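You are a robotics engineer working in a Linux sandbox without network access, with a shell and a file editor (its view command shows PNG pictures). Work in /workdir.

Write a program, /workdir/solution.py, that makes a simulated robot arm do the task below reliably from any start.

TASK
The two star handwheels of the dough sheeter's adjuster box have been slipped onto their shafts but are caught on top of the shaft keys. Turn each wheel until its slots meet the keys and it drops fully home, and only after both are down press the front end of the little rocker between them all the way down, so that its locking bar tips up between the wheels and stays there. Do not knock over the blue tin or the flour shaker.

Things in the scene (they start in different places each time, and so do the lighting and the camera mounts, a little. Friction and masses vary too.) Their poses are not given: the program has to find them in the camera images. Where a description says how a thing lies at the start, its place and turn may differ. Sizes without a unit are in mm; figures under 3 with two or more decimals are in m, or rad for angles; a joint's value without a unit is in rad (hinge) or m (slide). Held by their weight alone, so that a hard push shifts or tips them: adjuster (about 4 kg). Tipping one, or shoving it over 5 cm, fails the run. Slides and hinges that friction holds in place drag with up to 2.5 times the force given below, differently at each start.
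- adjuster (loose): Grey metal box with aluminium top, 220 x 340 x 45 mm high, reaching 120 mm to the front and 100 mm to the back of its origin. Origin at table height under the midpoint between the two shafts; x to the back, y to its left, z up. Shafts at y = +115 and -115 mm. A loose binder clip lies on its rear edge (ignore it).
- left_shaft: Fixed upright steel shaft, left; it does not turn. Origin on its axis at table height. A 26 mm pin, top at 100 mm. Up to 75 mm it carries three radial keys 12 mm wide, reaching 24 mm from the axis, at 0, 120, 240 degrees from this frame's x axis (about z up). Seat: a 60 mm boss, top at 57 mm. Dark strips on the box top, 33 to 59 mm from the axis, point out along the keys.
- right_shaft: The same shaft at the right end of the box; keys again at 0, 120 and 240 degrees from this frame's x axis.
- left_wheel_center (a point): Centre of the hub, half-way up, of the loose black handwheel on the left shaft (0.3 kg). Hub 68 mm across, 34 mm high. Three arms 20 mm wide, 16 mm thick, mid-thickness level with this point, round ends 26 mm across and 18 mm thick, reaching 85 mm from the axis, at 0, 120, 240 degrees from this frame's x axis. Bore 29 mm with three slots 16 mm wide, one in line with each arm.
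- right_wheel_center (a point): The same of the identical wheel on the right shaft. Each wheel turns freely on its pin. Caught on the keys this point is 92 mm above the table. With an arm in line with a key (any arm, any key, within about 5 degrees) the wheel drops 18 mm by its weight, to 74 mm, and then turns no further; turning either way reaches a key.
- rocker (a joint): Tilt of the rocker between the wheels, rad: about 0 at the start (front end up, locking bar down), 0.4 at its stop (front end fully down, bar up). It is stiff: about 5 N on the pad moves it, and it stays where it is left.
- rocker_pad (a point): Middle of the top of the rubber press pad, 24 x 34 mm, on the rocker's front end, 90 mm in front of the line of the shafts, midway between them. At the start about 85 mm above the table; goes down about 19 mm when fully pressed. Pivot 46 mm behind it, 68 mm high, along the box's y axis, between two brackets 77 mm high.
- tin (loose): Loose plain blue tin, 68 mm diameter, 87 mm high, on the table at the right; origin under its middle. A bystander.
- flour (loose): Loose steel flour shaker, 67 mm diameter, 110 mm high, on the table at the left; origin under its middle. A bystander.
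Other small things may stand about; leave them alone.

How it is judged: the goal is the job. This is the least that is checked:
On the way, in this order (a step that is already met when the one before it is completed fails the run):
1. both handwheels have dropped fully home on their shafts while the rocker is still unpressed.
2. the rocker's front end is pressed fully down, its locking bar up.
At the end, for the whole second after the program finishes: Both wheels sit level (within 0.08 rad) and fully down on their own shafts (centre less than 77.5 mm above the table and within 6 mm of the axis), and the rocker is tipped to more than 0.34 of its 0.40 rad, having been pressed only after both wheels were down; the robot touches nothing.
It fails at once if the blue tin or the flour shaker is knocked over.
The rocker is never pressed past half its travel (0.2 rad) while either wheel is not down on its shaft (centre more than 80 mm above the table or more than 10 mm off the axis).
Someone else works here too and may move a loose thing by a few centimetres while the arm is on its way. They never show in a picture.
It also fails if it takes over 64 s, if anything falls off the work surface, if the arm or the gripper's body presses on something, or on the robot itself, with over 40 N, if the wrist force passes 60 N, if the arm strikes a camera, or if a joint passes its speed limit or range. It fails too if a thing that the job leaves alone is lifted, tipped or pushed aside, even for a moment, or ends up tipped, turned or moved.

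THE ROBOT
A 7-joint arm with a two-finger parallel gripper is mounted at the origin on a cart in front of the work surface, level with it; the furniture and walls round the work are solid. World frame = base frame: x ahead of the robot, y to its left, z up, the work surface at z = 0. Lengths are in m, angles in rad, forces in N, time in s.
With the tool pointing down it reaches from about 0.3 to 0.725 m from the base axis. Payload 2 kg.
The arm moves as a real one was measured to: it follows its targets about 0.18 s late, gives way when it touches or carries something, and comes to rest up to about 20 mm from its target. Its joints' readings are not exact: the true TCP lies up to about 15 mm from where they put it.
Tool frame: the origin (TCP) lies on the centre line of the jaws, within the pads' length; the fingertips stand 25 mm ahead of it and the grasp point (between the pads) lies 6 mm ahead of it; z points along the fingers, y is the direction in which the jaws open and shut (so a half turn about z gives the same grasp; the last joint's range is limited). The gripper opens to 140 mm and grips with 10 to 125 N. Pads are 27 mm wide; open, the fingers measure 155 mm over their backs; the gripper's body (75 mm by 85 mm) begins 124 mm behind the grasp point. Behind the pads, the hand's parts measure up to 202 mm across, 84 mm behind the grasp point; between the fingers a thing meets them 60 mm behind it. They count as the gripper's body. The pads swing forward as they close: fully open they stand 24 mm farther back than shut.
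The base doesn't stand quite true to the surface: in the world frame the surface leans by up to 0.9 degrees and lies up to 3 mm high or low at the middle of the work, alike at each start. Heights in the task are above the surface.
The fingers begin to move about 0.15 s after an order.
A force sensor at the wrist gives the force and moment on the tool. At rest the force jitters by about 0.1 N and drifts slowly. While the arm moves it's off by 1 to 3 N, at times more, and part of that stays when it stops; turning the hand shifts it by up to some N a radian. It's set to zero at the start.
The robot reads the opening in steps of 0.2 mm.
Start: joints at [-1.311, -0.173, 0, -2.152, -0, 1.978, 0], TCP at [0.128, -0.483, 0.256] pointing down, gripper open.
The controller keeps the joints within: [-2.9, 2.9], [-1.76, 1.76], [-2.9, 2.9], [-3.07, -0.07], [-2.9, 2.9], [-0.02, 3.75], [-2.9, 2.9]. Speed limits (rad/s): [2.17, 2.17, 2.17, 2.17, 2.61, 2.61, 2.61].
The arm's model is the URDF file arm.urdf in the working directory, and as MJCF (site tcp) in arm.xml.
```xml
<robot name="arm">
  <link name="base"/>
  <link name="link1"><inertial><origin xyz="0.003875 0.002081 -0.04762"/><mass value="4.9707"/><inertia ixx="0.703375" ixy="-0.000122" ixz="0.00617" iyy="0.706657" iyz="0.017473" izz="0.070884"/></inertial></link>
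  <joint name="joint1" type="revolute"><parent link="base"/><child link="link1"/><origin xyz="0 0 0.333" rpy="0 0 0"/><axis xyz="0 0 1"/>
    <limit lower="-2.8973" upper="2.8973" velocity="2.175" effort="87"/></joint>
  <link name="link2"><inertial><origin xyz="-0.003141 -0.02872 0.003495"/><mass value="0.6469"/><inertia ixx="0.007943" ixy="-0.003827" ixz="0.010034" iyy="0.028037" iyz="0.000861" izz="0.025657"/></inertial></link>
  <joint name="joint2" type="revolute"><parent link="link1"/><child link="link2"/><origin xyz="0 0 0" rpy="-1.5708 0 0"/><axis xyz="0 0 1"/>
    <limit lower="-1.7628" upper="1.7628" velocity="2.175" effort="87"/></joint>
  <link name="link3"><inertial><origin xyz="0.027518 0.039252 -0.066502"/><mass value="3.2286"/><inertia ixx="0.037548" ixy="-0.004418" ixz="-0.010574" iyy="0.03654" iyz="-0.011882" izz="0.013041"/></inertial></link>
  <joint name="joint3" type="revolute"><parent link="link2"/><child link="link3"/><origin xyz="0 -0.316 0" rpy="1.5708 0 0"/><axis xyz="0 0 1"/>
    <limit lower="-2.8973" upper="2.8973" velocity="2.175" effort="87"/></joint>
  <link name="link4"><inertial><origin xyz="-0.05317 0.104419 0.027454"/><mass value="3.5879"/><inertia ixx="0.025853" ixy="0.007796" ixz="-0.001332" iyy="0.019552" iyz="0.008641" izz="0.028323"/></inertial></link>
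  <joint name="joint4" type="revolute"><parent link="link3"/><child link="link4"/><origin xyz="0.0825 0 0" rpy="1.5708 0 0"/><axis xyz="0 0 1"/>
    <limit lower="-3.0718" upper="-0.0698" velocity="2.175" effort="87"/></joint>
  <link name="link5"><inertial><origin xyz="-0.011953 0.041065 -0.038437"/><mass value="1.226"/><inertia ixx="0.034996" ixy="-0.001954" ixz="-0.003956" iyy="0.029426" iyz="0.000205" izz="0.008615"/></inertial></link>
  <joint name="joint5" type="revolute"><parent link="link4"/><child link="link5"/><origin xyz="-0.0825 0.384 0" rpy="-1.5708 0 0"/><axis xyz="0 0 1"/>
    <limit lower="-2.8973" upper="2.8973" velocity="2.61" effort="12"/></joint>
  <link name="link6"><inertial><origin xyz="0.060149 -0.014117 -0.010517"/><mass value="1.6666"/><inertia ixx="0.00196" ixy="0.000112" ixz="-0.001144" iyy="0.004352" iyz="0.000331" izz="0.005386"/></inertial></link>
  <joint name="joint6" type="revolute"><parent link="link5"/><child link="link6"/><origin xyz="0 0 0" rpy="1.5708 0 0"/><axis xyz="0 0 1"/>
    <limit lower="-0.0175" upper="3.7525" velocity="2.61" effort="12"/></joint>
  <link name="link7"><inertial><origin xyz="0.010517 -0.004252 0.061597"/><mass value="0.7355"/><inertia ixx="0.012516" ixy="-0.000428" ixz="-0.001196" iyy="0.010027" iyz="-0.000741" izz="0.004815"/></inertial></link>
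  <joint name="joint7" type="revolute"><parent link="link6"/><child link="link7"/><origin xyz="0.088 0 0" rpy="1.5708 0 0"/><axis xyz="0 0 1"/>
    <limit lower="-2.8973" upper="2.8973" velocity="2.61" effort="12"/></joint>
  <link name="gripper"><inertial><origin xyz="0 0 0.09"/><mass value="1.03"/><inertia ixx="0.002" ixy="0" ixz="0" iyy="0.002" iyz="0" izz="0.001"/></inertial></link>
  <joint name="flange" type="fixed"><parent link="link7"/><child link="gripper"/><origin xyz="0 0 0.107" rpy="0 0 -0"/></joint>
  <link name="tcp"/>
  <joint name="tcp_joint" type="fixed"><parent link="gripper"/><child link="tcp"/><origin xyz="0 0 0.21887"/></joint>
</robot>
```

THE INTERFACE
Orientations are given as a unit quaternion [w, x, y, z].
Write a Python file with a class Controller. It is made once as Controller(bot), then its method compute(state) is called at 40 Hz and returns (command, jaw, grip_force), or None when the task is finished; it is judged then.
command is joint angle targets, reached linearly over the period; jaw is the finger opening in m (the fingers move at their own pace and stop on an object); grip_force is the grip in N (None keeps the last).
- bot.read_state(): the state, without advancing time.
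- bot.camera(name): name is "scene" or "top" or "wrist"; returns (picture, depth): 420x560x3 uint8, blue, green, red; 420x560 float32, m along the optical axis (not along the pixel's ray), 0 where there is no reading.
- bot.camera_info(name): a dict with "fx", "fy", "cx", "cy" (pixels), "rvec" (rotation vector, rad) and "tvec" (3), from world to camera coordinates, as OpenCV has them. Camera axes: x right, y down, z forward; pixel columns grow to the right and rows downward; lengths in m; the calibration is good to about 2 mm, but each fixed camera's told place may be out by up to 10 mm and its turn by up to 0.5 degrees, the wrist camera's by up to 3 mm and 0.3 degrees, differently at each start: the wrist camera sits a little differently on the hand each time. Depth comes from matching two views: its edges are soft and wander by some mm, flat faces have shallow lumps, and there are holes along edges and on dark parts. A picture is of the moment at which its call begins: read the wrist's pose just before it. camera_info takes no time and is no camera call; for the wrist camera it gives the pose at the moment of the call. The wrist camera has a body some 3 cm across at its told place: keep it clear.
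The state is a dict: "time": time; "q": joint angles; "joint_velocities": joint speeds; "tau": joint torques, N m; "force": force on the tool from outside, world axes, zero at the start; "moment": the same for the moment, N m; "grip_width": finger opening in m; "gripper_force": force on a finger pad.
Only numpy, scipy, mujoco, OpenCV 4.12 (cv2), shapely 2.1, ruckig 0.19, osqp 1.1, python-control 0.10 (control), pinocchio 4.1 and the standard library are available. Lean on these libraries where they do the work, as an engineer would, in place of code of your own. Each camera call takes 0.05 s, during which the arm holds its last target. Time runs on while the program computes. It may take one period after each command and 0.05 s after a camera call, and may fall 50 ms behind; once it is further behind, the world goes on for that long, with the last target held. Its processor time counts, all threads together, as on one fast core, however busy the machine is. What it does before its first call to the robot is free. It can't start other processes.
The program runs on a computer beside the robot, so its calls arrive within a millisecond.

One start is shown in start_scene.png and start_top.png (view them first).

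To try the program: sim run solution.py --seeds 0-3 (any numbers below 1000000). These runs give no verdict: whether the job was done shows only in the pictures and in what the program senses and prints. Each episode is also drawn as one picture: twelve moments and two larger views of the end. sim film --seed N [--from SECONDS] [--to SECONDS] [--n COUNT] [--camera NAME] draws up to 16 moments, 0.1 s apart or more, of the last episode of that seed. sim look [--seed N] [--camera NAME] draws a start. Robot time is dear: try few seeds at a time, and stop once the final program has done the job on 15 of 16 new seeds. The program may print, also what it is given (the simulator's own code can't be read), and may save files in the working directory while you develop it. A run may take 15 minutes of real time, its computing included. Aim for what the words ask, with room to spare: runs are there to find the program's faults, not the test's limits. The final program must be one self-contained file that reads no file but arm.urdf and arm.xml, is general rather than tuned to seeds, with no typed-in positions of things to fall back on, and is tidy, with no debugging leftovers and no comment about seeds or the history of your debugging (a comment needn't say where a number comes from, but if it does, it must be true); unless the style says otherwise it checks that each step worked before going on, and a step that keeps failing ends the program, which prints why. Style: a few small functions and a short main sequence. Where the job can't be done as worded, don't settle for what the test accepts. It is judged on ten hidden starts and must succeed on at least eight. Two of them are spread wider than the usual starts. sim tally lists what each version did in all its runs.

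View /workdir/start_scene.png

View /workdir/start_top.png

```bash
cd /workdir; ls -la; cat arm.xml; sim --help; sim run --help; nproc
```

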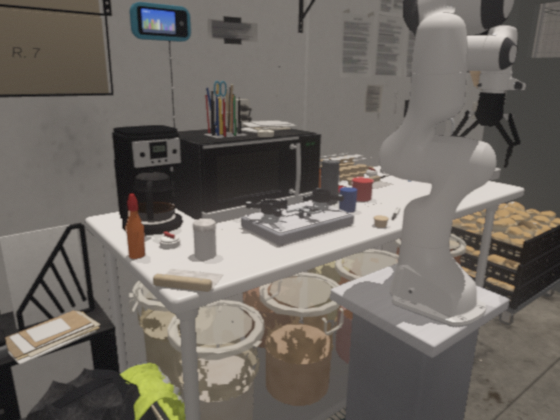

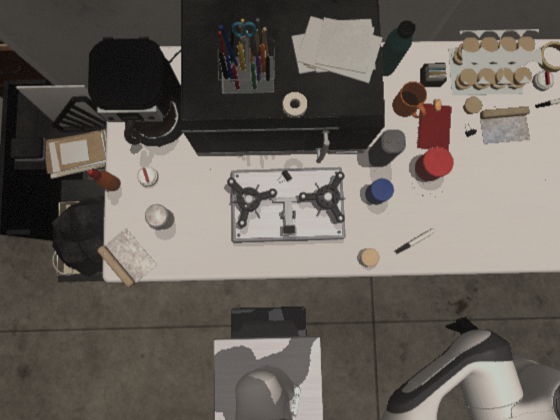

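```text
total 660
drwxr-xr-x  3 agent agent   4096 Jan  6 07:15 .
drwxr-xr-x 23 root  root    4096 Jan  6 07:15 ..
-rw-r--r--  1 agent agent   3564 Jan  1  1970 arm.urdf
-rw-r--r--  1 agent agent   2534 Jan  1  1970 arm.xml
drwxr-xr-x  2 agent agent   4096 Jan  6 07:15 pics
-rw-r--r--  1 agent agent 304550 Jan  1  1970 start_scene.png
-rw-r--r--  1 agent agent 345663 Jan  1  1970 start_top.png
<mujoco model="arm">
  <compiler angle="radian" eulerseq="XYZ"/>
  <worldbody>
    <body name="link1" pos="0 0 0.333" euler="0 0 0">
      <joint name="joint1" axis="0 0 1" range="-2.8973 2.8973" armature="0.161"/>
      <inertial pos="0.003875 0.002081 -0.04762" mass="4.9707" fullinertia="0.703375 0.706657 0.070884 -0.000122 0.00617 0.017473"/>
      <body name="link2" pos="0 0 0" euler="-1.5708 0 0">
        <joint name="joint2" axis="0 0 1" range="-1.7628 1.7628" armature="0.236"/>
        <inertial pos="-0.003141 -0.02872 0.003495" mass="0.6469" fullinertia="0.007943 0.028037 0.025657 -0.003827 0.010034 0.000861"/>
        <body name="link3" pos="0 -0.316 0" euler="1.5708 0 0">
          <joint name="joint3" axis="0 0 1" range="-2.8973 2.8973" armature="0.154"/>
          <inertial pos="0.027518 0.039252 -0.066502" mass="3.2286" fullinertia="0.037548 0.03654 0.013041 -0.004418 -0.010574 -0.011882"/>
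          <body name="link4" pos="0.0825 0 0" euler="1.5708 0 0">
            <joint name="joint4" axis="0 0 1" range="-3.0718 -0.0698" armature="0.104"/>
            <inertial pos="-0.05317 0.104419 0.027454" mass="3.5879" fullinertia="0.025853 0.019552 0.028323 0.007796 -0.001332 0.008641"/>
            <body name="link5" pos="-0.0825 0.384 0" euler="-1.5708 0 0">
              <joint name="joint5" axis="0 0 1" range="-2.8973 2.8973" armature="0.0567"/>
              <inertial pos="-0.011953 0.041065 -0.038437" mass="1.226" fullinertia="0.034996 0.029426 0.008615 -0.001954 -0.003956 0.000205"/>
              <body name="link6" pos="0 0 0" euler="1.5708 0 0">
                <joint name="joint6" axis="0 0 1" range="-0.0175 3.7525" armature="0.0485"/>
                <inertial pos="0.060149 -0.014117 -0.010517" mass="1.6666" fullinertia="0.00196 0.004352 0.005386 0.000112 -0.001144 0.000331"/>
                <body name="link7" pos="0.088 0 0" euler="1.5708 0 0">
                  <joint name="joint7" axis="0 0 1" range="-2.8973 2.8973" armature="0.033"/>
                  <inertial pos="0.010517 -0.004252 0.061597" mass="0.7355" fullinertia="0.012516 0.010027 0.004815 -0.000428 -0.001196 -0.000741"/>
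                  <body name="gripper" pos="0 0 0.107" euler="0 0 -0">
                    <inertial pos="0 0 0.090" mass="1.03" diaginertia="0.002 0.002 0.001"/>
                    <site name="tcp" pos="0 0 0.21887"/>
                  </body>
                </body>
              </body>
            </body>
          </body>
        </body>
      </body>
    </body>
  </worldbody>
</mujoco>usage: sim [-h] {run,look,film,tally} ...

positional arguments:
  {run,look,film,tally}

options:
  -h, --help            show this help message and exit
usage: sim run [-h] [--seeds SEEDS] [--film] program

positional arguments:
  program

options:
  -h, --help     show this help message and exit
  --seeds SEEDS
  --film
4
```

```bash
cd /workdir; sim look --help; sim film --help; for s in 1 2; do sim look --seed $s --camera top; done; sim look --seed 1 --camera wrist; ls pics; python -c "import matplotlib; print(matplotlib.__version__)"
```

```text
usage: sim look [-h] [--seed SEED] [--camera CAMERA]

options:
  -h, --help       show this help message and exit
  --seed SEED
  --camera CAMERA
usage: sim film [-h] [--seed SEED] [--from START] [--to STOP] [--n N]
                [--camera CAMERA]

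options:
  -h, --help       show this help message and exit
  --seed SEED
  --from START
  --to STOP
  --n N
  --camera CAMERA
picture: /workdir/pics/look_1.png
picture: /workdir/pics/look_2.png
picture: /workdir/pics/look_3.png
look_1.png
look_2.png
look_3.png
3.11.2
```

View /workdir/pics/look_1.png

View /workdir/pics/look_2.png

View /workdir/pics/look_3.png

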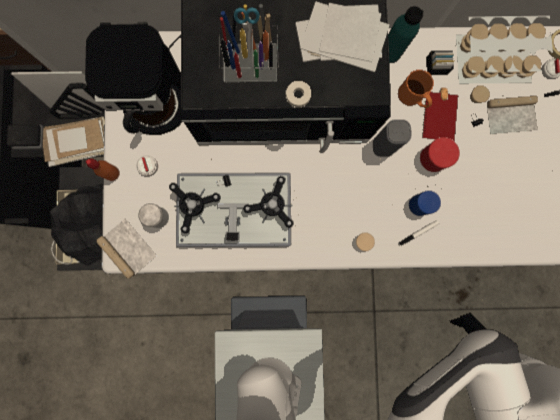

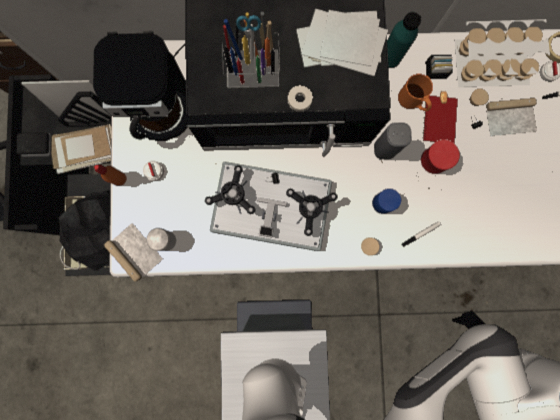

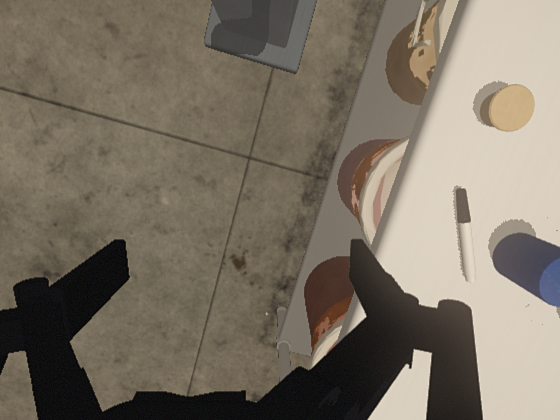

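```bash
cd /workdir; mkdir -p dev; cat > dev/dump.py <<'E'
import numpy as np, pickle, time, mujoco, cv2
class Controller:
    def __init__(s,bot):
        s.bot=bot
    def compute(s,st):
        d={}
        for n in ['top','scene','wrist']:
            d[n]=(s.bot.camera_info(n),)+tuple(s.bot.camera(n))
        d['st']=st
        m=mujoco.MjModel.from_xml_path('arm.xml');dd=mujoco.MjData(m);dd.qpos[:]=st['q'];mujoco.mj_kinematics(m,dd)
        R=dd.site_xmat[0].reshape(3,3);p=dd.site_xpos[0]
        np.set_printoptions(precision=4,suppress=True)
        print(st,R,p)
        for n in ['top','scene','wrist']:
            i=d[n][0];Rc=cv2.Rodrigues(np.array(i['rvec']))[0];c=-Rc.T@np.array(i['tvec']);print(n,i,c)
        print(R.T@(c-p),R.T@Rc.T)
        pickle.dump(d,open('dev/d_%d.pkl'%(time.time()*1000%1e8),'wb'))
        return None
E
sim run dev/dump.py --seeds 0-5; ls dev
```

```text
seed 0: ran (1.45 s)
  peaks (forces smoothed over 0.04 s; joint_speed as a share of its limit): {'wrist_N': 0.05, 'joint_speed': 0.0}
  printed:
    {'time': 0.0, 'q': array([-1.311 , -0.1696,  0.    , -2.151 , -0.    ,  1.9784,  0.    ]), 'joint_velocities': array([-0.0039, -0.0017, -0.0031,  0.    ,  0.0019,  0.0063,  0.0006]), 'tau': array([ -0.1282, -26.2721,  -0.2646,  24.0668,   0.651 ,   2.5927,
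            -0.0343]), 'force': array([0., 0., 0.]), 'moment': array([-0.0019, -0.0013, -0.0029]), 'gripper_force': 0.0, 'grip_width': 0.140104} [[ 0.2569 -0.9664 -0.0008]
     [-0.9664 -0.2569  0.0029]
     [-0.003  -0.     -1.    ]] [ 0.1285 -0.4832  0.2546]
    top {'fx': 456.58443683879347, 'fy': 456.58443683879347, 'cx': 272.3892041775727, 'cy': 206.9012684850494, 'rvec': array([ 2.1606, -2.1601,  0.1414]), 'tvec': array([0.0051, 0.5458, 1.3332])} [0.3765 0.0141 1.3904]
    scene {'fx': 436.2156060518586, 'fy': 436.2156060518586, 'cx': 286.1279585432018, 'cy': 205.42467952626217, 'rvec': array([ 0.9068, -1.9862,  1.4376]), 'tvec': array([0.299 , 0.1861, 1.0814])} [-0.5668  0.8437  0.5103]
    wrist {'fx': 338.6509958192581, 'fy': 338.6509958192581, 'cx': 277.50442299002725, 'cy': 207.67696124440934, 'rvec': array([-2.8734, -0.376 , -0.0459]), 'tvec': array([-0.0223, -0.5162,  0.3379])} [ 0.1294 -0.3988  0.4532]
    [-0.082  -0.0226 -0.1983] [[-0.0004  0.9693  0.2458]
     [-1.     -0.0005  0.0002]
     [ 0.0003 -0.2458  0.9693]]
seed 1: ran (1.45 s)
  peaks (forces smoothed over 0.04 s; joint_speed as a share of its limit): {'wrist_N': 0.05, 'joint_speed': 0.0}
  printed:
    {'time': 0.0, 'q': array([-1.311 , -0.1696,  0.    , -2.151 ,  0.    ,  1.9784, -0.    ]), 'joint_velocities': array([-0.0033, -0.0003,  0.0042,  0.0034,  0.0024,  0.0033,  0.0017]), 'tau': array([ -0.1222, -26.2273,  -0.2431,  24.1202,   0.691 ,   2.61  ,
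            -0.035 ]), 'force': array([0., 0., 0.]), 'moment': array([ 0.0029, -0.0066,  0.002 ]), 'gripper_force': 0.0, 'grip_width': 0.140104} [[ 0.2569 -0.9664 -0.0008]
     [-0.9664 -0.2569  0.0029]
     [-0.003  -0.     -1.    ]] [ 0.1285 -0.4832  0.2546]
    top {'fx': 456.58443683879347, 'fy': 456.58443683879347, 'cx': 272.3892041775727, 'cy': 206.9012684850494, 'rvec': array([ 2.1534, -2.1942,  0.1174]), 'tvec': array([0.0023, 0.5075, 1.3389])} [0.3714 0.0049 1.3828]
    scene {'fx': 436.2156060518586, 'fy': 436.2156060518586, 'cx': 286.1279585432018, 'cy': 205.42467952626217, 'rvec': array([ 0.9507, -1.9638,  1.4374]), 'tvec': array([0.3441, 0.1949, 1.072 ])} [-0.5489  0.8632  0.5091]
    wrist {'fx': 338.6509958192581, 'fy': 338.6509958192581, 'cx': 277.50442299002725, 'cy': 207.67696124440934, 'rvec': array([-2.8734, -0.376 , -0.0459]), 'tvec': array([-0.0223, -0.5162,  0.3379])} [ 0.1294 -0.3988  0.4532]
    [-0.082  -0.0226 -0.1983] [[-0.0004  0.9693  0.2458]
     [-1.     -0.0005  0.0002]
     [ 0.0003 -0.2458  0.9693]]
seed 2: ran (1.45 s)
  peaks (forces smoothed over 0.04 s; joint_speed as a share of its limit): {'wrist_N': 0.05, 'joint_speed': 0.0}
  printed:
    {'time': 0.0, 'q': array([-1.311 , -0.1696,  0.    , -2.151 , -0.    ,  1.9784,  0.    ]), 'joint_velocities': array([ 0.0023,  0.0012,  0.0024, -0.0028,  0.0019,  0.0014,  0.0005]), 'tau': array([ -0.129 , -26.2684,  -0.3101,  24.0663,   0.6633,   2.5958,
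            -0.0828]), 'force': array([0., 0., 0.]), 'moment': array([ 0.0007,  0.0038, -0.0021]), 'gripper_force': 0.0, 'grip_width': 0.140104} [[ 0.2569 -0.9664 -0.0008]
     [-0.9664 -0.2569  0.0029]
     [-0.003  -0.     -1.    ]] [ 0.1285 -0.4832  0.2546]
    top {'fx': 456.58443683879347, 'fy': 456.58443683879347, 'cx': 272.3892041775727, 'cy': 206.9012684850494, 'rvec': array([ 2.1251, -2.19  ,  0.1318]), 'tvec': array([0.01  , 0.5314, 1.3613])} [ 0.361  -0.0043  1.4161]
    scene {'fx': 436.2156060518586, 'fy': 436.2156060518586, 'cx': 286.1279585432018, 'cy': 205.42467952626217, 'rvec': array([ 0.9515, -1.9752,  1.4418]), 'tvec': array([0.3051, 0.193 , 1.0861])} [-0.5728  0.8466  0.5148]
    wrist {'fx': 338.6509958192581, 'fy': 338.6509958192581, 'cx': 277.50442299002725, 'cy': 207.67696124440934, 'rvec': array([-2.8734, -0.376 , -0.0459]), 'tvec': array([-0.0223, -0.5162,  0.3379])} [ 0.1294 -0.3988  0.4532]
    [-0.082  -0.0226 -0.1983] [[-0.0004  0.9693  0.2458]
     [-1.     -0.0005  0.0002]
     [ 0.0003 -0.2458  0.9693]]
seed 3: ran (1.45 s)
  peaks (forces smoothed over 0.04 s; joint_speed as a share of its limit): {'wrist_N': 0.05, 'joint_speed': 0.0}
  printed:
    {'time': 0.0, 'q': array([-1.311 , -0.1696, -0.    , -2.151 ,  0.    ,  1.9784,  0.    ]), 'joint_velocities': array([ 0.0003,  0.002 , -0.0007, -0.0019,  0.    , -0.0019, -0.    ]), 'tau': array([ -0.0835, -26.2493,  -0.2867,  24.0254,   0.6621,   2.6218,
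            -0.0256]), 'force': array([0., 0., 0.]), 'moment': array([-0.0019, -0.0027, -0.0041]), 'gripper_force': 0.0, 'grip_width': 0.140104} [[ 0.2569 -0.9664 -0.0008]
     [-0.9664 -0.2569  0.0029]
     [-0.003  -0.     -1.    ]] [ 0.1285 -0.4832  0.2546]
    top {'fx': 456.58443683879347, 'fy': 456.58443683879347, 'cx': 272.3892041775727, 'cy': 206.9012684850494, 'rvec': array([ 2.1549, -2.1812,  0.1207]), 'tvec': array([-0.0045,  0.5248,  1.3619])} [ 0.3758 -0.0045  1.4103]
    scene {'fx': 436.2156060518586, 'fy': 436.2156060518586, 'cx': 286.1279585432018, 'cy': 205.42467952626217, 'rvec': array([ 0.9806, -1.9534,  1.4622]), 'tvec': array([0.3233, 0.2198, 1.0821])} [-0.5619  0.8592  0.5194]
    wrist {'fx': 338.6509958192581, 'fy': 338.6509958192581, 'cx': 277.50442299002725, 'cy': 207.67696124440934, 'rvec': array([-2.8734, -0.376 , -0.0459]), 'tvec': array([-0.0223, -0.5162,  0.3379])} [ 0.1294 -0.3988  0.4532]
    [-0.082  -0.0226 -0.1983] [[-0.0004  0.9693  0.2458]
     [-1.     -0.0005  0.0002]
     [ 0.0003 -0.2458  0.9693]]
seed 4: ran (1.45 s)
  peaks (forces smoothed over 0.04 s; joint_speed as a share of its limit): {'wrist_N': 0.05, 'joint_speed': 0.0}
  printed:
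    {'time': 0.0, 'q': array([-1.311 , -0.1696,  0.    , -2.151 ,  0.    ,  1.9784, -0.    ]), 'joint_velocities': array([-0.0012, -0.0018, -0.0017,  0.001 ,  0.0015, -0.0003, -0.    ]), 'tau': array([ -0.1129, -26.3047,  -0.3031,  24.0746,   0.6417,   2.6549,
            -0.0937]), 'force': array([0., 0., 0.]), 'moment': array([ 0.0076, -0.0055,  0.0082]), 'gripper_force': 0.0, 'grip_width': 0.140104} [[ 0.2569 -0.9664 -0.0008]
     [-0.9664 -0.2569  0.0029]
     [-0.003  -0.     -1.    ]] [ 0.1285 -0.4832  0.2546]
    top {'fx': 456.58443683879347, 'fy': 456.58443683879347, 'cx': 272.3892041775727, 'cy': 206.9012684850494, 'rvec': array([ 2.1234, -2.1987,  0.149 ]), 'tvec': array([0.0033, 0.545 , 1.3195])} [0.3744 0.0025 1.3777]
    scene {'fx': 436.2156060518586, 'fy': 436.2156060518586, 'cx': 286.1279585432018, 'cy': 205.42467952626217, 'rvec': array([ 0.9623, -1.9835,  1.4426]), 'tvec': array([0.3268, 0.2054, 1.0957])} [-0.556   0.8689  0.5343]
    wrist {'fx': 338.6509958192581, 'fy': 338.6509958192581, 'cx': 277.50442299002725, 'cy': 207.67696124440934, 'rvec': array([-2.8734, -0.376 , -0.0459]), 'tvec': array([-0.0223, -0.5162,  0.3379])} [ 0.1294 -0.3988  0.4532]
    [-0.082  -0.0226 -0.1983] [[-0.0004  0.9693  0.2458]
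     [-1.     -0.0005  0.0002]
     [ 0.0003 -0.2458  0.9693]]
seed 5: ran (1.45 s)
  peaks (forces smoothed over 0.04 s; joint_speed as a share of its limit): {'wrist_N': 0.05, 'joint_speed': 0.0}
  printed:
    {'time': 0.0, 'q': array([-1.311 , -0.1696,  0.    , -2.151 ,  0.    ,  1.9784, -0.    ]), 'joint_velocities': array([-0.002 , -0.0035,  0.0012, -0.    ,  0.0017, -0.0044, -0.0023]), 'tau': array([ -0.0942, -26.3156,  -0.262 ,  24.0047,   0.6336,   2.5846,
            -0.016 ]), 'force': array([0., 0., 0.]), 'moment': array([-0.0006,  0.0017,  0.0028]), 'gripper_force': 0.0, 'grip_width': 0.140104} [[ 0.2569 -0.9664 -0.0008]
     [-0.9664 -0.2569  0.0029]
     [-0.003  -0.     -1.    ]] [ 0.1285 -0.4832  0.2546]
    top {'fx': 456.58443683879347, 'fy': 456.58443683879347, 'cx': 272.3892041775727, 'cy': 206.9012684850494, 'rvec': array([ 2.1323, -2.1799,  0.1521]), 'tvec': array([0.001 , 0.5335, 1.3499])} [0.3499 0.0021 1.4087]
    scene {'fx': 436.2156060518586, 'fy': 436.2156060518586, 'cx': 286.1279585432018, 'cy': 205.42467952626217, 'rvec': array([ 0.9373, -1.9428,  1.4558]), 'tvec': array([0.3478, 0.2163, 1.0803])} [-0.558   0.8738  0.5098]
    wrist {'fx': 338.6509958192581, 'fy': 338.6509958192581, 'cx': 277.50442299002725, 'cy': 207.67696124440934, 'rvec': array([-2.8734, -0.376 , -0.0459]), 'tvec': array([-0.0223, -0.5162,  0.3379])} [ 0.1294 -0.3988  0.4532]
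    [-0.082  -0.0226 -0.1983] [[-0.0004  0.9693  0.2458]
     [-1.     -0.0005  0.0002]
     [ 0.0003 -0.2458  0.9693]]
6 run
d_19768755.pkl
d_19768976.pkl
d_19769886.pkl
d_19770003.pkl
d_19774837.pkl
d_19774907.pkl
dump.py
```

```bash
cd /workdir; cat > dev/v.py <<'E'
import pickle,glob,numpy as np,cv2
def cloud(i,D):
    R=cv2.Rodrigues(np.array(i['rvec']))[0];v,u=np.indices(D.shape)
    P=np.dstack([(u-i['cx'])/i['fx']*D,(v-i['cy'])/i['fy']*D,D]);return (P-np.array(i['tvec']))@R
rows=[]
for f in sorted(glob.glob('dev/d_*.pkl')):
    d=pickle.load(open(f,'rb'));i,im,D=d['top'];P=cloud(i,D)
    h=cv2.applyColorMap(np.clip((P[...,2]+.02)/.16*255,0,255).astype('u1'),cv2.COLORMAP_TURBO);h[D==0]=0
    rows.append(cv2.resize(np.hstack([im[120:290,130:430],h[120:290,130:430]]),None,fx=1.6,fy=1.6))
    print(P[150,290],P[120,290],P[140,325], P[60,390])
cv2.imwrite('dev/o.png',np.hstack([np.vstack(rows[:3]),np.vstack(rows[3:])]))
i,im,D=d['top'];P=cloud(i,D)
h=cv2.applyColorMap(np.clip((P[...,2]+.02)/.5*255,0,255).astype('u1'),cv2.COLORMAP_TURBO);h[D==0]=0
i,im,D=d['wrist']
h2=cv2.applyColorMap(np.clip(D/.5*255,0,255).astype('u1'),cv2.COLORMAP_TURBO);h2[D==0]=0
cv2.imwrite('dev/o2.png',np.hstack([h,h2]))
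for r in range(100,175,3): print(r,P[r,270].round(3),P[r,325].round(3))
E
python dev/v.py
```

View /workdir/dev/o.png

View /workdir/dev/o2.png

```text
[ 0.7108946  -0.06644327  0.01916763] [ 0.71940121 -0.05685391  0.29537896] [ 0.71069461 -0.16411625  0.12595282] [ 0.97217145 -0.38230827  0.07235225]
[ 0.68655814 -0.06538536 -0.0057437 ] [ 0.7022315  -0.05353007  0.26317587] [0.37136332 0.00492812 1.3827981 ] [ 0.93865821 -0.36743749  0.06871166]
[ 0.70422213 -0.06808817  0.01299916] [ 0.71505468 -0.05658798  0.29367379] [ 0.37578824 -0.00454986  1.41027932] [ 0.86612715 -0.31224453  0.30080032]
[ 0.71197152 -0.04688784  0.066633  ] [ 0.73110989 -0.03687235  0.29211826] [0.37649561 0.01414685 1.39043802] [ 0.87540885 -0.2830583   0.31978159]
[ 0.70753683 -0.06875378  0.04265246] [ 0.7213111  -0.05814645  0.28863715] [ 0.70808009 -0.16410616  0.14437902] [ 0.96141184 -0.37362822  0.10905853]
[ 0.70482204 -0.07241146  0.07751339] [ 0.72859685 -0.0636204   0.28326158] [ 0.69974896 -0.16026147  0.19277679] [ 0.96138355 -0.37717243  0.09906417]
100 [ 0.781 -0.016  0.284] [ 0.777 -0.153  0.285]
103 [ 0.775 -0.016  0.28 ] [ 0.767 -0.152  0.29 ]
106 [ 0.767 -0.015  0.281] [ 0.762 -0.152  0.283]
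109 [ 0.759 -0.015  0.281] [ 0.753 -0.151  0.286]
112 [ 0.751 -0.015  0.282] [ 0.746 -0.151  0.284]
115 [ 0.744 -0.015  0.281] [ 0.737 -0.151  0.287]
118 [ 0.737 -0.014  0.278] [ 0.731 -0.151  0.282]
121 [ 0.73  -0.014  0.277] [ 0.723 -0.15   0.283]
124 [ 0.722 -0.014  0.278] [ 0.716 -0.15   0.281]
127 [ 0.714 -0.014  0.278] [ 0.709 -0.15   0.278]
130 [ 0.707 -0.013  0.276] [ 0.702 -0.15   0.276]
133 [ 0.7   -0.013  0.275] [ 0.701 -0.153  0.256]
136 [ 0.702 -0.013  0.241] [ 0.699 -0.155  0.233]
139 [ 0.722 -0.014  0.141] [ 0.701 -0.159  0.2  ]
142 [ 0.725 -0.015  0.097] [ 0.701 -0.163  0.169]
145 [ 0.72  -0.015  0.084] [ 0.697 -0.165  0.151]
148 [ 0.713 -0.014  0.077] [ 0.694 -0.168  0.131]
151 [ 0.704 -0.014  0.077] [ 0.688 -0.168  0.121]
154 [ 0.701 -0.014  0.052] [0.374 0.003 1.378]
157 [ 0.701 -0.014  0.013] [0.374 0.003 1.378]
160 [ 0.695 -0.014  0.002] [ 0.654 -0.163  0.155]
163 [ 0.686 -0.014 -0.001] [ 0.661 -0.171  0.087]
166 [ 0.677 -0.013 -0.006] [ 0.669 -0.182  0.008]
169 [ 0.668 -0.013 -0.004] [ 0.664 -0.184 -0.012]
172 [ 0.659 -0.013 -0.006] [ 0.654 -0.183 -0.01 ]
```

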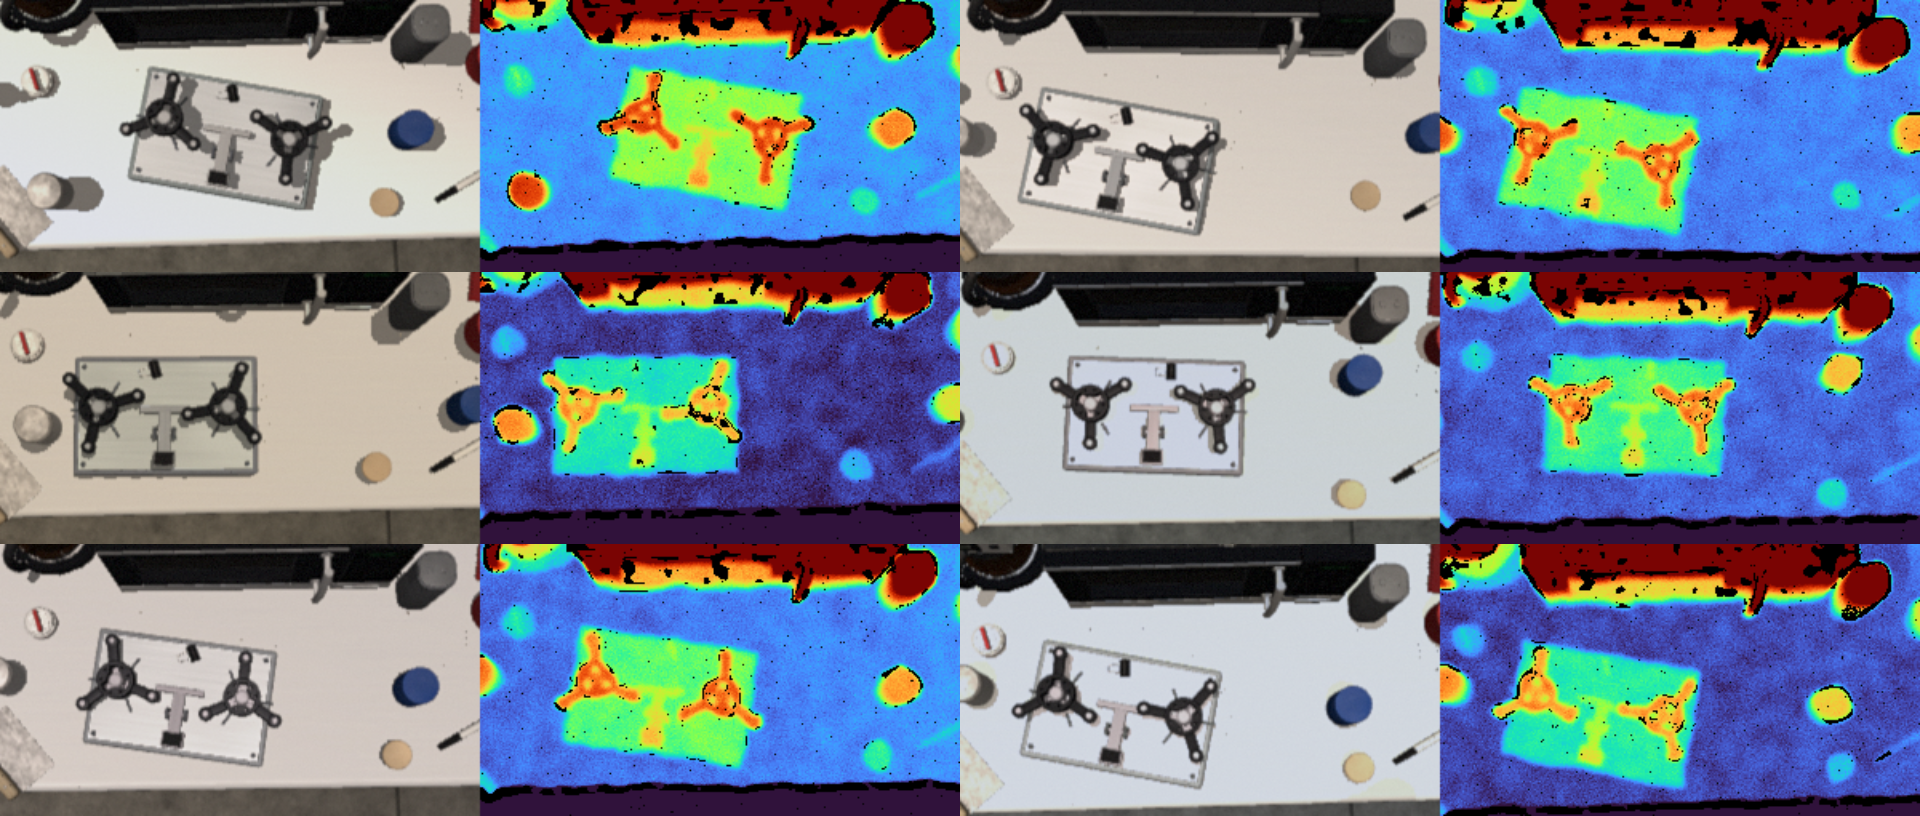

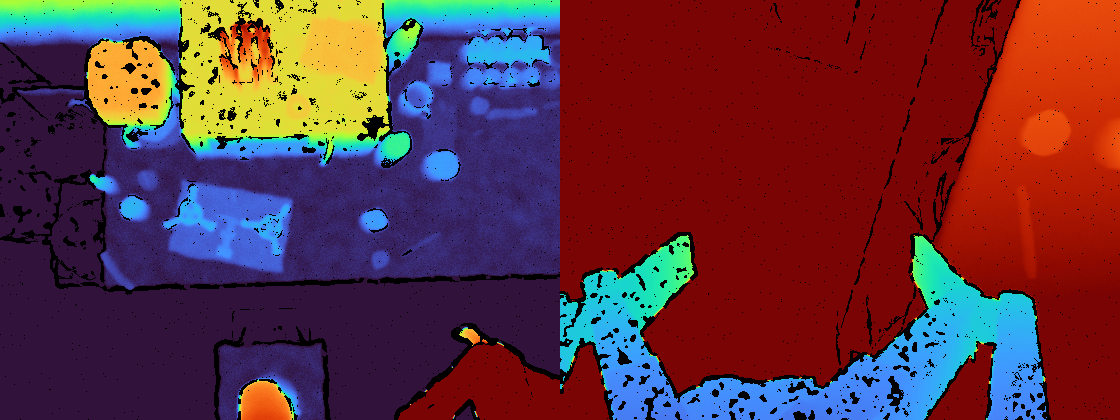

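```bash
cd /workdir; cat > dev/probe.py <<'E'
import numpy as np, pickle, time, mujoco, cv2
from scipy.spatial.transform import Rotation as Rot
M=mujoco.MjModel.from_xml_path('arm.xml');D=mujoco.MjData(M)
def fk(q):
    D.qpos[:]=q;mujoco.mj_kinematics(M,D);return D.site_xpos[0].copy(),D.site_xmat[0].reshape(3,3).copy()
def ik(p,R,q):
    q=q.copy();J=np.zeros((6,7))
    for _ in range(50):
        a,b=fk(q);e=np.r_[p-a,Rot.from_matrix(R@b.T).as_rotvec()]
        if abs(e).max()<1e-5:break
        mujoco.mj_comPos(M,D);mujoco.mj_jacSite(M,D,J[:3],J[3:],0);J[:,2]=0
        dq=J.T@np.linalg.solve(J@J.T+1e-5*np.eye(6),e);q+=dq/max(1,abs(dq).max()/.3)
    return q
def down(yaw,tilt=0): return Rot.from_euler('xyz',[np.pi,-tilt,yaw]).as_matrix()
def cloud(i,D):
    R=cv2.Rodrigues(np.array(i['rvec']))[0];v,u=np.indices(D.shape)
    P=np.dstack([(u-i['cx'])/i['fx']*D,(v-i['cy'])/i['fy']*D,D]);return (P-np.array(i['tvec']))@R
class Controller:
    def __init__(s,bot):
        s.bot=bot;s.g=s.main();s.log=[];s.pics=[];s.jaw=0
    def compute(s,st):
        s.st=st;q=next(s.g,None)
        if q is None:
            pickle.dump((s.log,s.pics),open('dev/p_%d.pkl'%(time.time()*1000%1e8),'wb'));return None
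        s.log.append(np.r_[st['time'],q,st['q'],st['force'],st['grip_width']]);return q,s.jaw,40
    def snap(s,n='wrist'):
        s.pics.append((n,s.bot.read_state(),s.bot.camera_info(n))+tuple(s.bot.camera(n)))
    def go(s,p,R,T,w=1):
        q0=s.q;q1=ik(np.array(p),R,q0);n=int(T*40)
        for k in range(1,n+1):
            t=k/n;s.q=q0+(q1-q0)*(10*t**3-15*t**4+6*t**5);yield s.q
        for k in range(int(w*40)): yield s.q
    def main(s):
        s.q=s.st['q'].copy();s.snap('top')
        P=cloud(*[s.pics[0][k] for k in (2,4)])
        m=((P[...,2]>.028)&(P[...,2]<.12)&(P[...,0]>.35)&(P[...,0]<.68)&(abs(P[...,1])<.45)).astype('u1')
        n,l,stt,_=cv2.connectedComponentsWithStats(cv2.morphologyEx(m,cv2.MORPH_OPEN,np.ones((7,7))));k=1+stt[1:,4].argmax();c=np.median(P[l==k],0);print(c)
        x,y=c[:2]
        yield from s.go([x-.03,y,.25],down(0,.3),3);s.snap();s.snap('top')
        yield from s.go([x-.02,y+.115,.17],down(0,.2),1.5);s.snap()
        yield from s.go([x-.06,y+.115,.16],down(0),1.5);s.snap()
        yield from s.go([x-.06,y+.115,.16],down(-1.57),2);s.snap()
        yield from s.go([x-.06,y-.115,.16],down(-1.57),2);s.snap()
        yield from s.go([x-.06,y-.06,.16],down(-1.57),3);s.snap()
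        yield from s.go([x-.08,y,.2],down(-2.5),2);s.snap();s.snap('scene')
E
sim run dev/probe.py --seeds 0-2
cat > dev/v2.py <<'E'
import pickle,glob,numpy as np,cv2,sys
sys.path.insert(0,'dev')
from probe import *
import matplotlib.pyplot as plt
fs=sorted(glob.glob('dev/p_*.pkl'))
for j,f in enumerate(fs):
    log,pics=pickle.load(open(f,'rb'));t=[]
    for n,st,i,im,Dp in pics:
        if n!='wrist':continue
        P=cloud(i,Dp);h=cv2.applyColorMap(np.clip((P[...,2]+.02)/.16*255,0,255).astype('u1'),cv2.COLORMAP_TURBO);h[Dp==0]=0
        t.append(np.vstack([im,h]))
    t.append(np.vstack([pics[2][3],pics[-1][3]]))
    cv2.imwrite('dev/o%d.png'%j,np.vstack([np.hstack(t[:4]),np.hstack(t[4:])]))
L=np.array(log);fig,a=plt.subplots(4,figsize=(16,14))
a[0].plot(L[:,0],L[:,8:15]-L[:,1:8]);a[0].set_ylim(-.04,.04);a[0].legend(range(1,8))
pc=np.array([fk(q)[0] for q in L[:,1:8]]);pm=np.array([fk(q)[0] for q in L[:,8:15]])
a[1].plot(L[7:,0],(pm[7:]-pc[:-7])*1e3);a[2].plot(L[:,0],L[:,15:18]);a[3].plot(L[:,0],pc);a[3].plot(L[:,0],L[:,18])
for x in a:x.grid()
plt.savefig('dev/g.png')
E
python dev/v2.py
```

View /workdir/dev/o0.png

View /workdir/dev/g.png

```text
seed 0: ran (23.8 s)
  peaks (forces smoothed over 0.04 s; joint_speed as a share of its limit): {'wrist_N': 1.09, 'joint_speed': 0.55}
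  printed:
    [0.50305301 0.13086815 0.05200674]
seed 1: ran (23.8 s)
  peaks (forces smoothed over 0.04 s; joint_speed as a share of its limit): {'wrist_N': 1.09, 'joint_speed': 0.55}
  printed:
    [0.50401008 0.12700875 0.03792863]
seed 2: ran (23.8 s)
  peaks (forces smoothed over 0.04 s; joint_speed as a share of its limit): {'wrist_N': 0.86, 'joint_speed': 0.55}
  printed:
    [ 0.52987064 -0.00159796  0.05754164]
seed 0 drawn, picture: /workdir/pics/film_9_0.png
seed 1 drawn, picture: /workdir/pics/film_9_1.png
seed 2 drawn, picture: /workdir/pics/film_9_2.png
3 run
```

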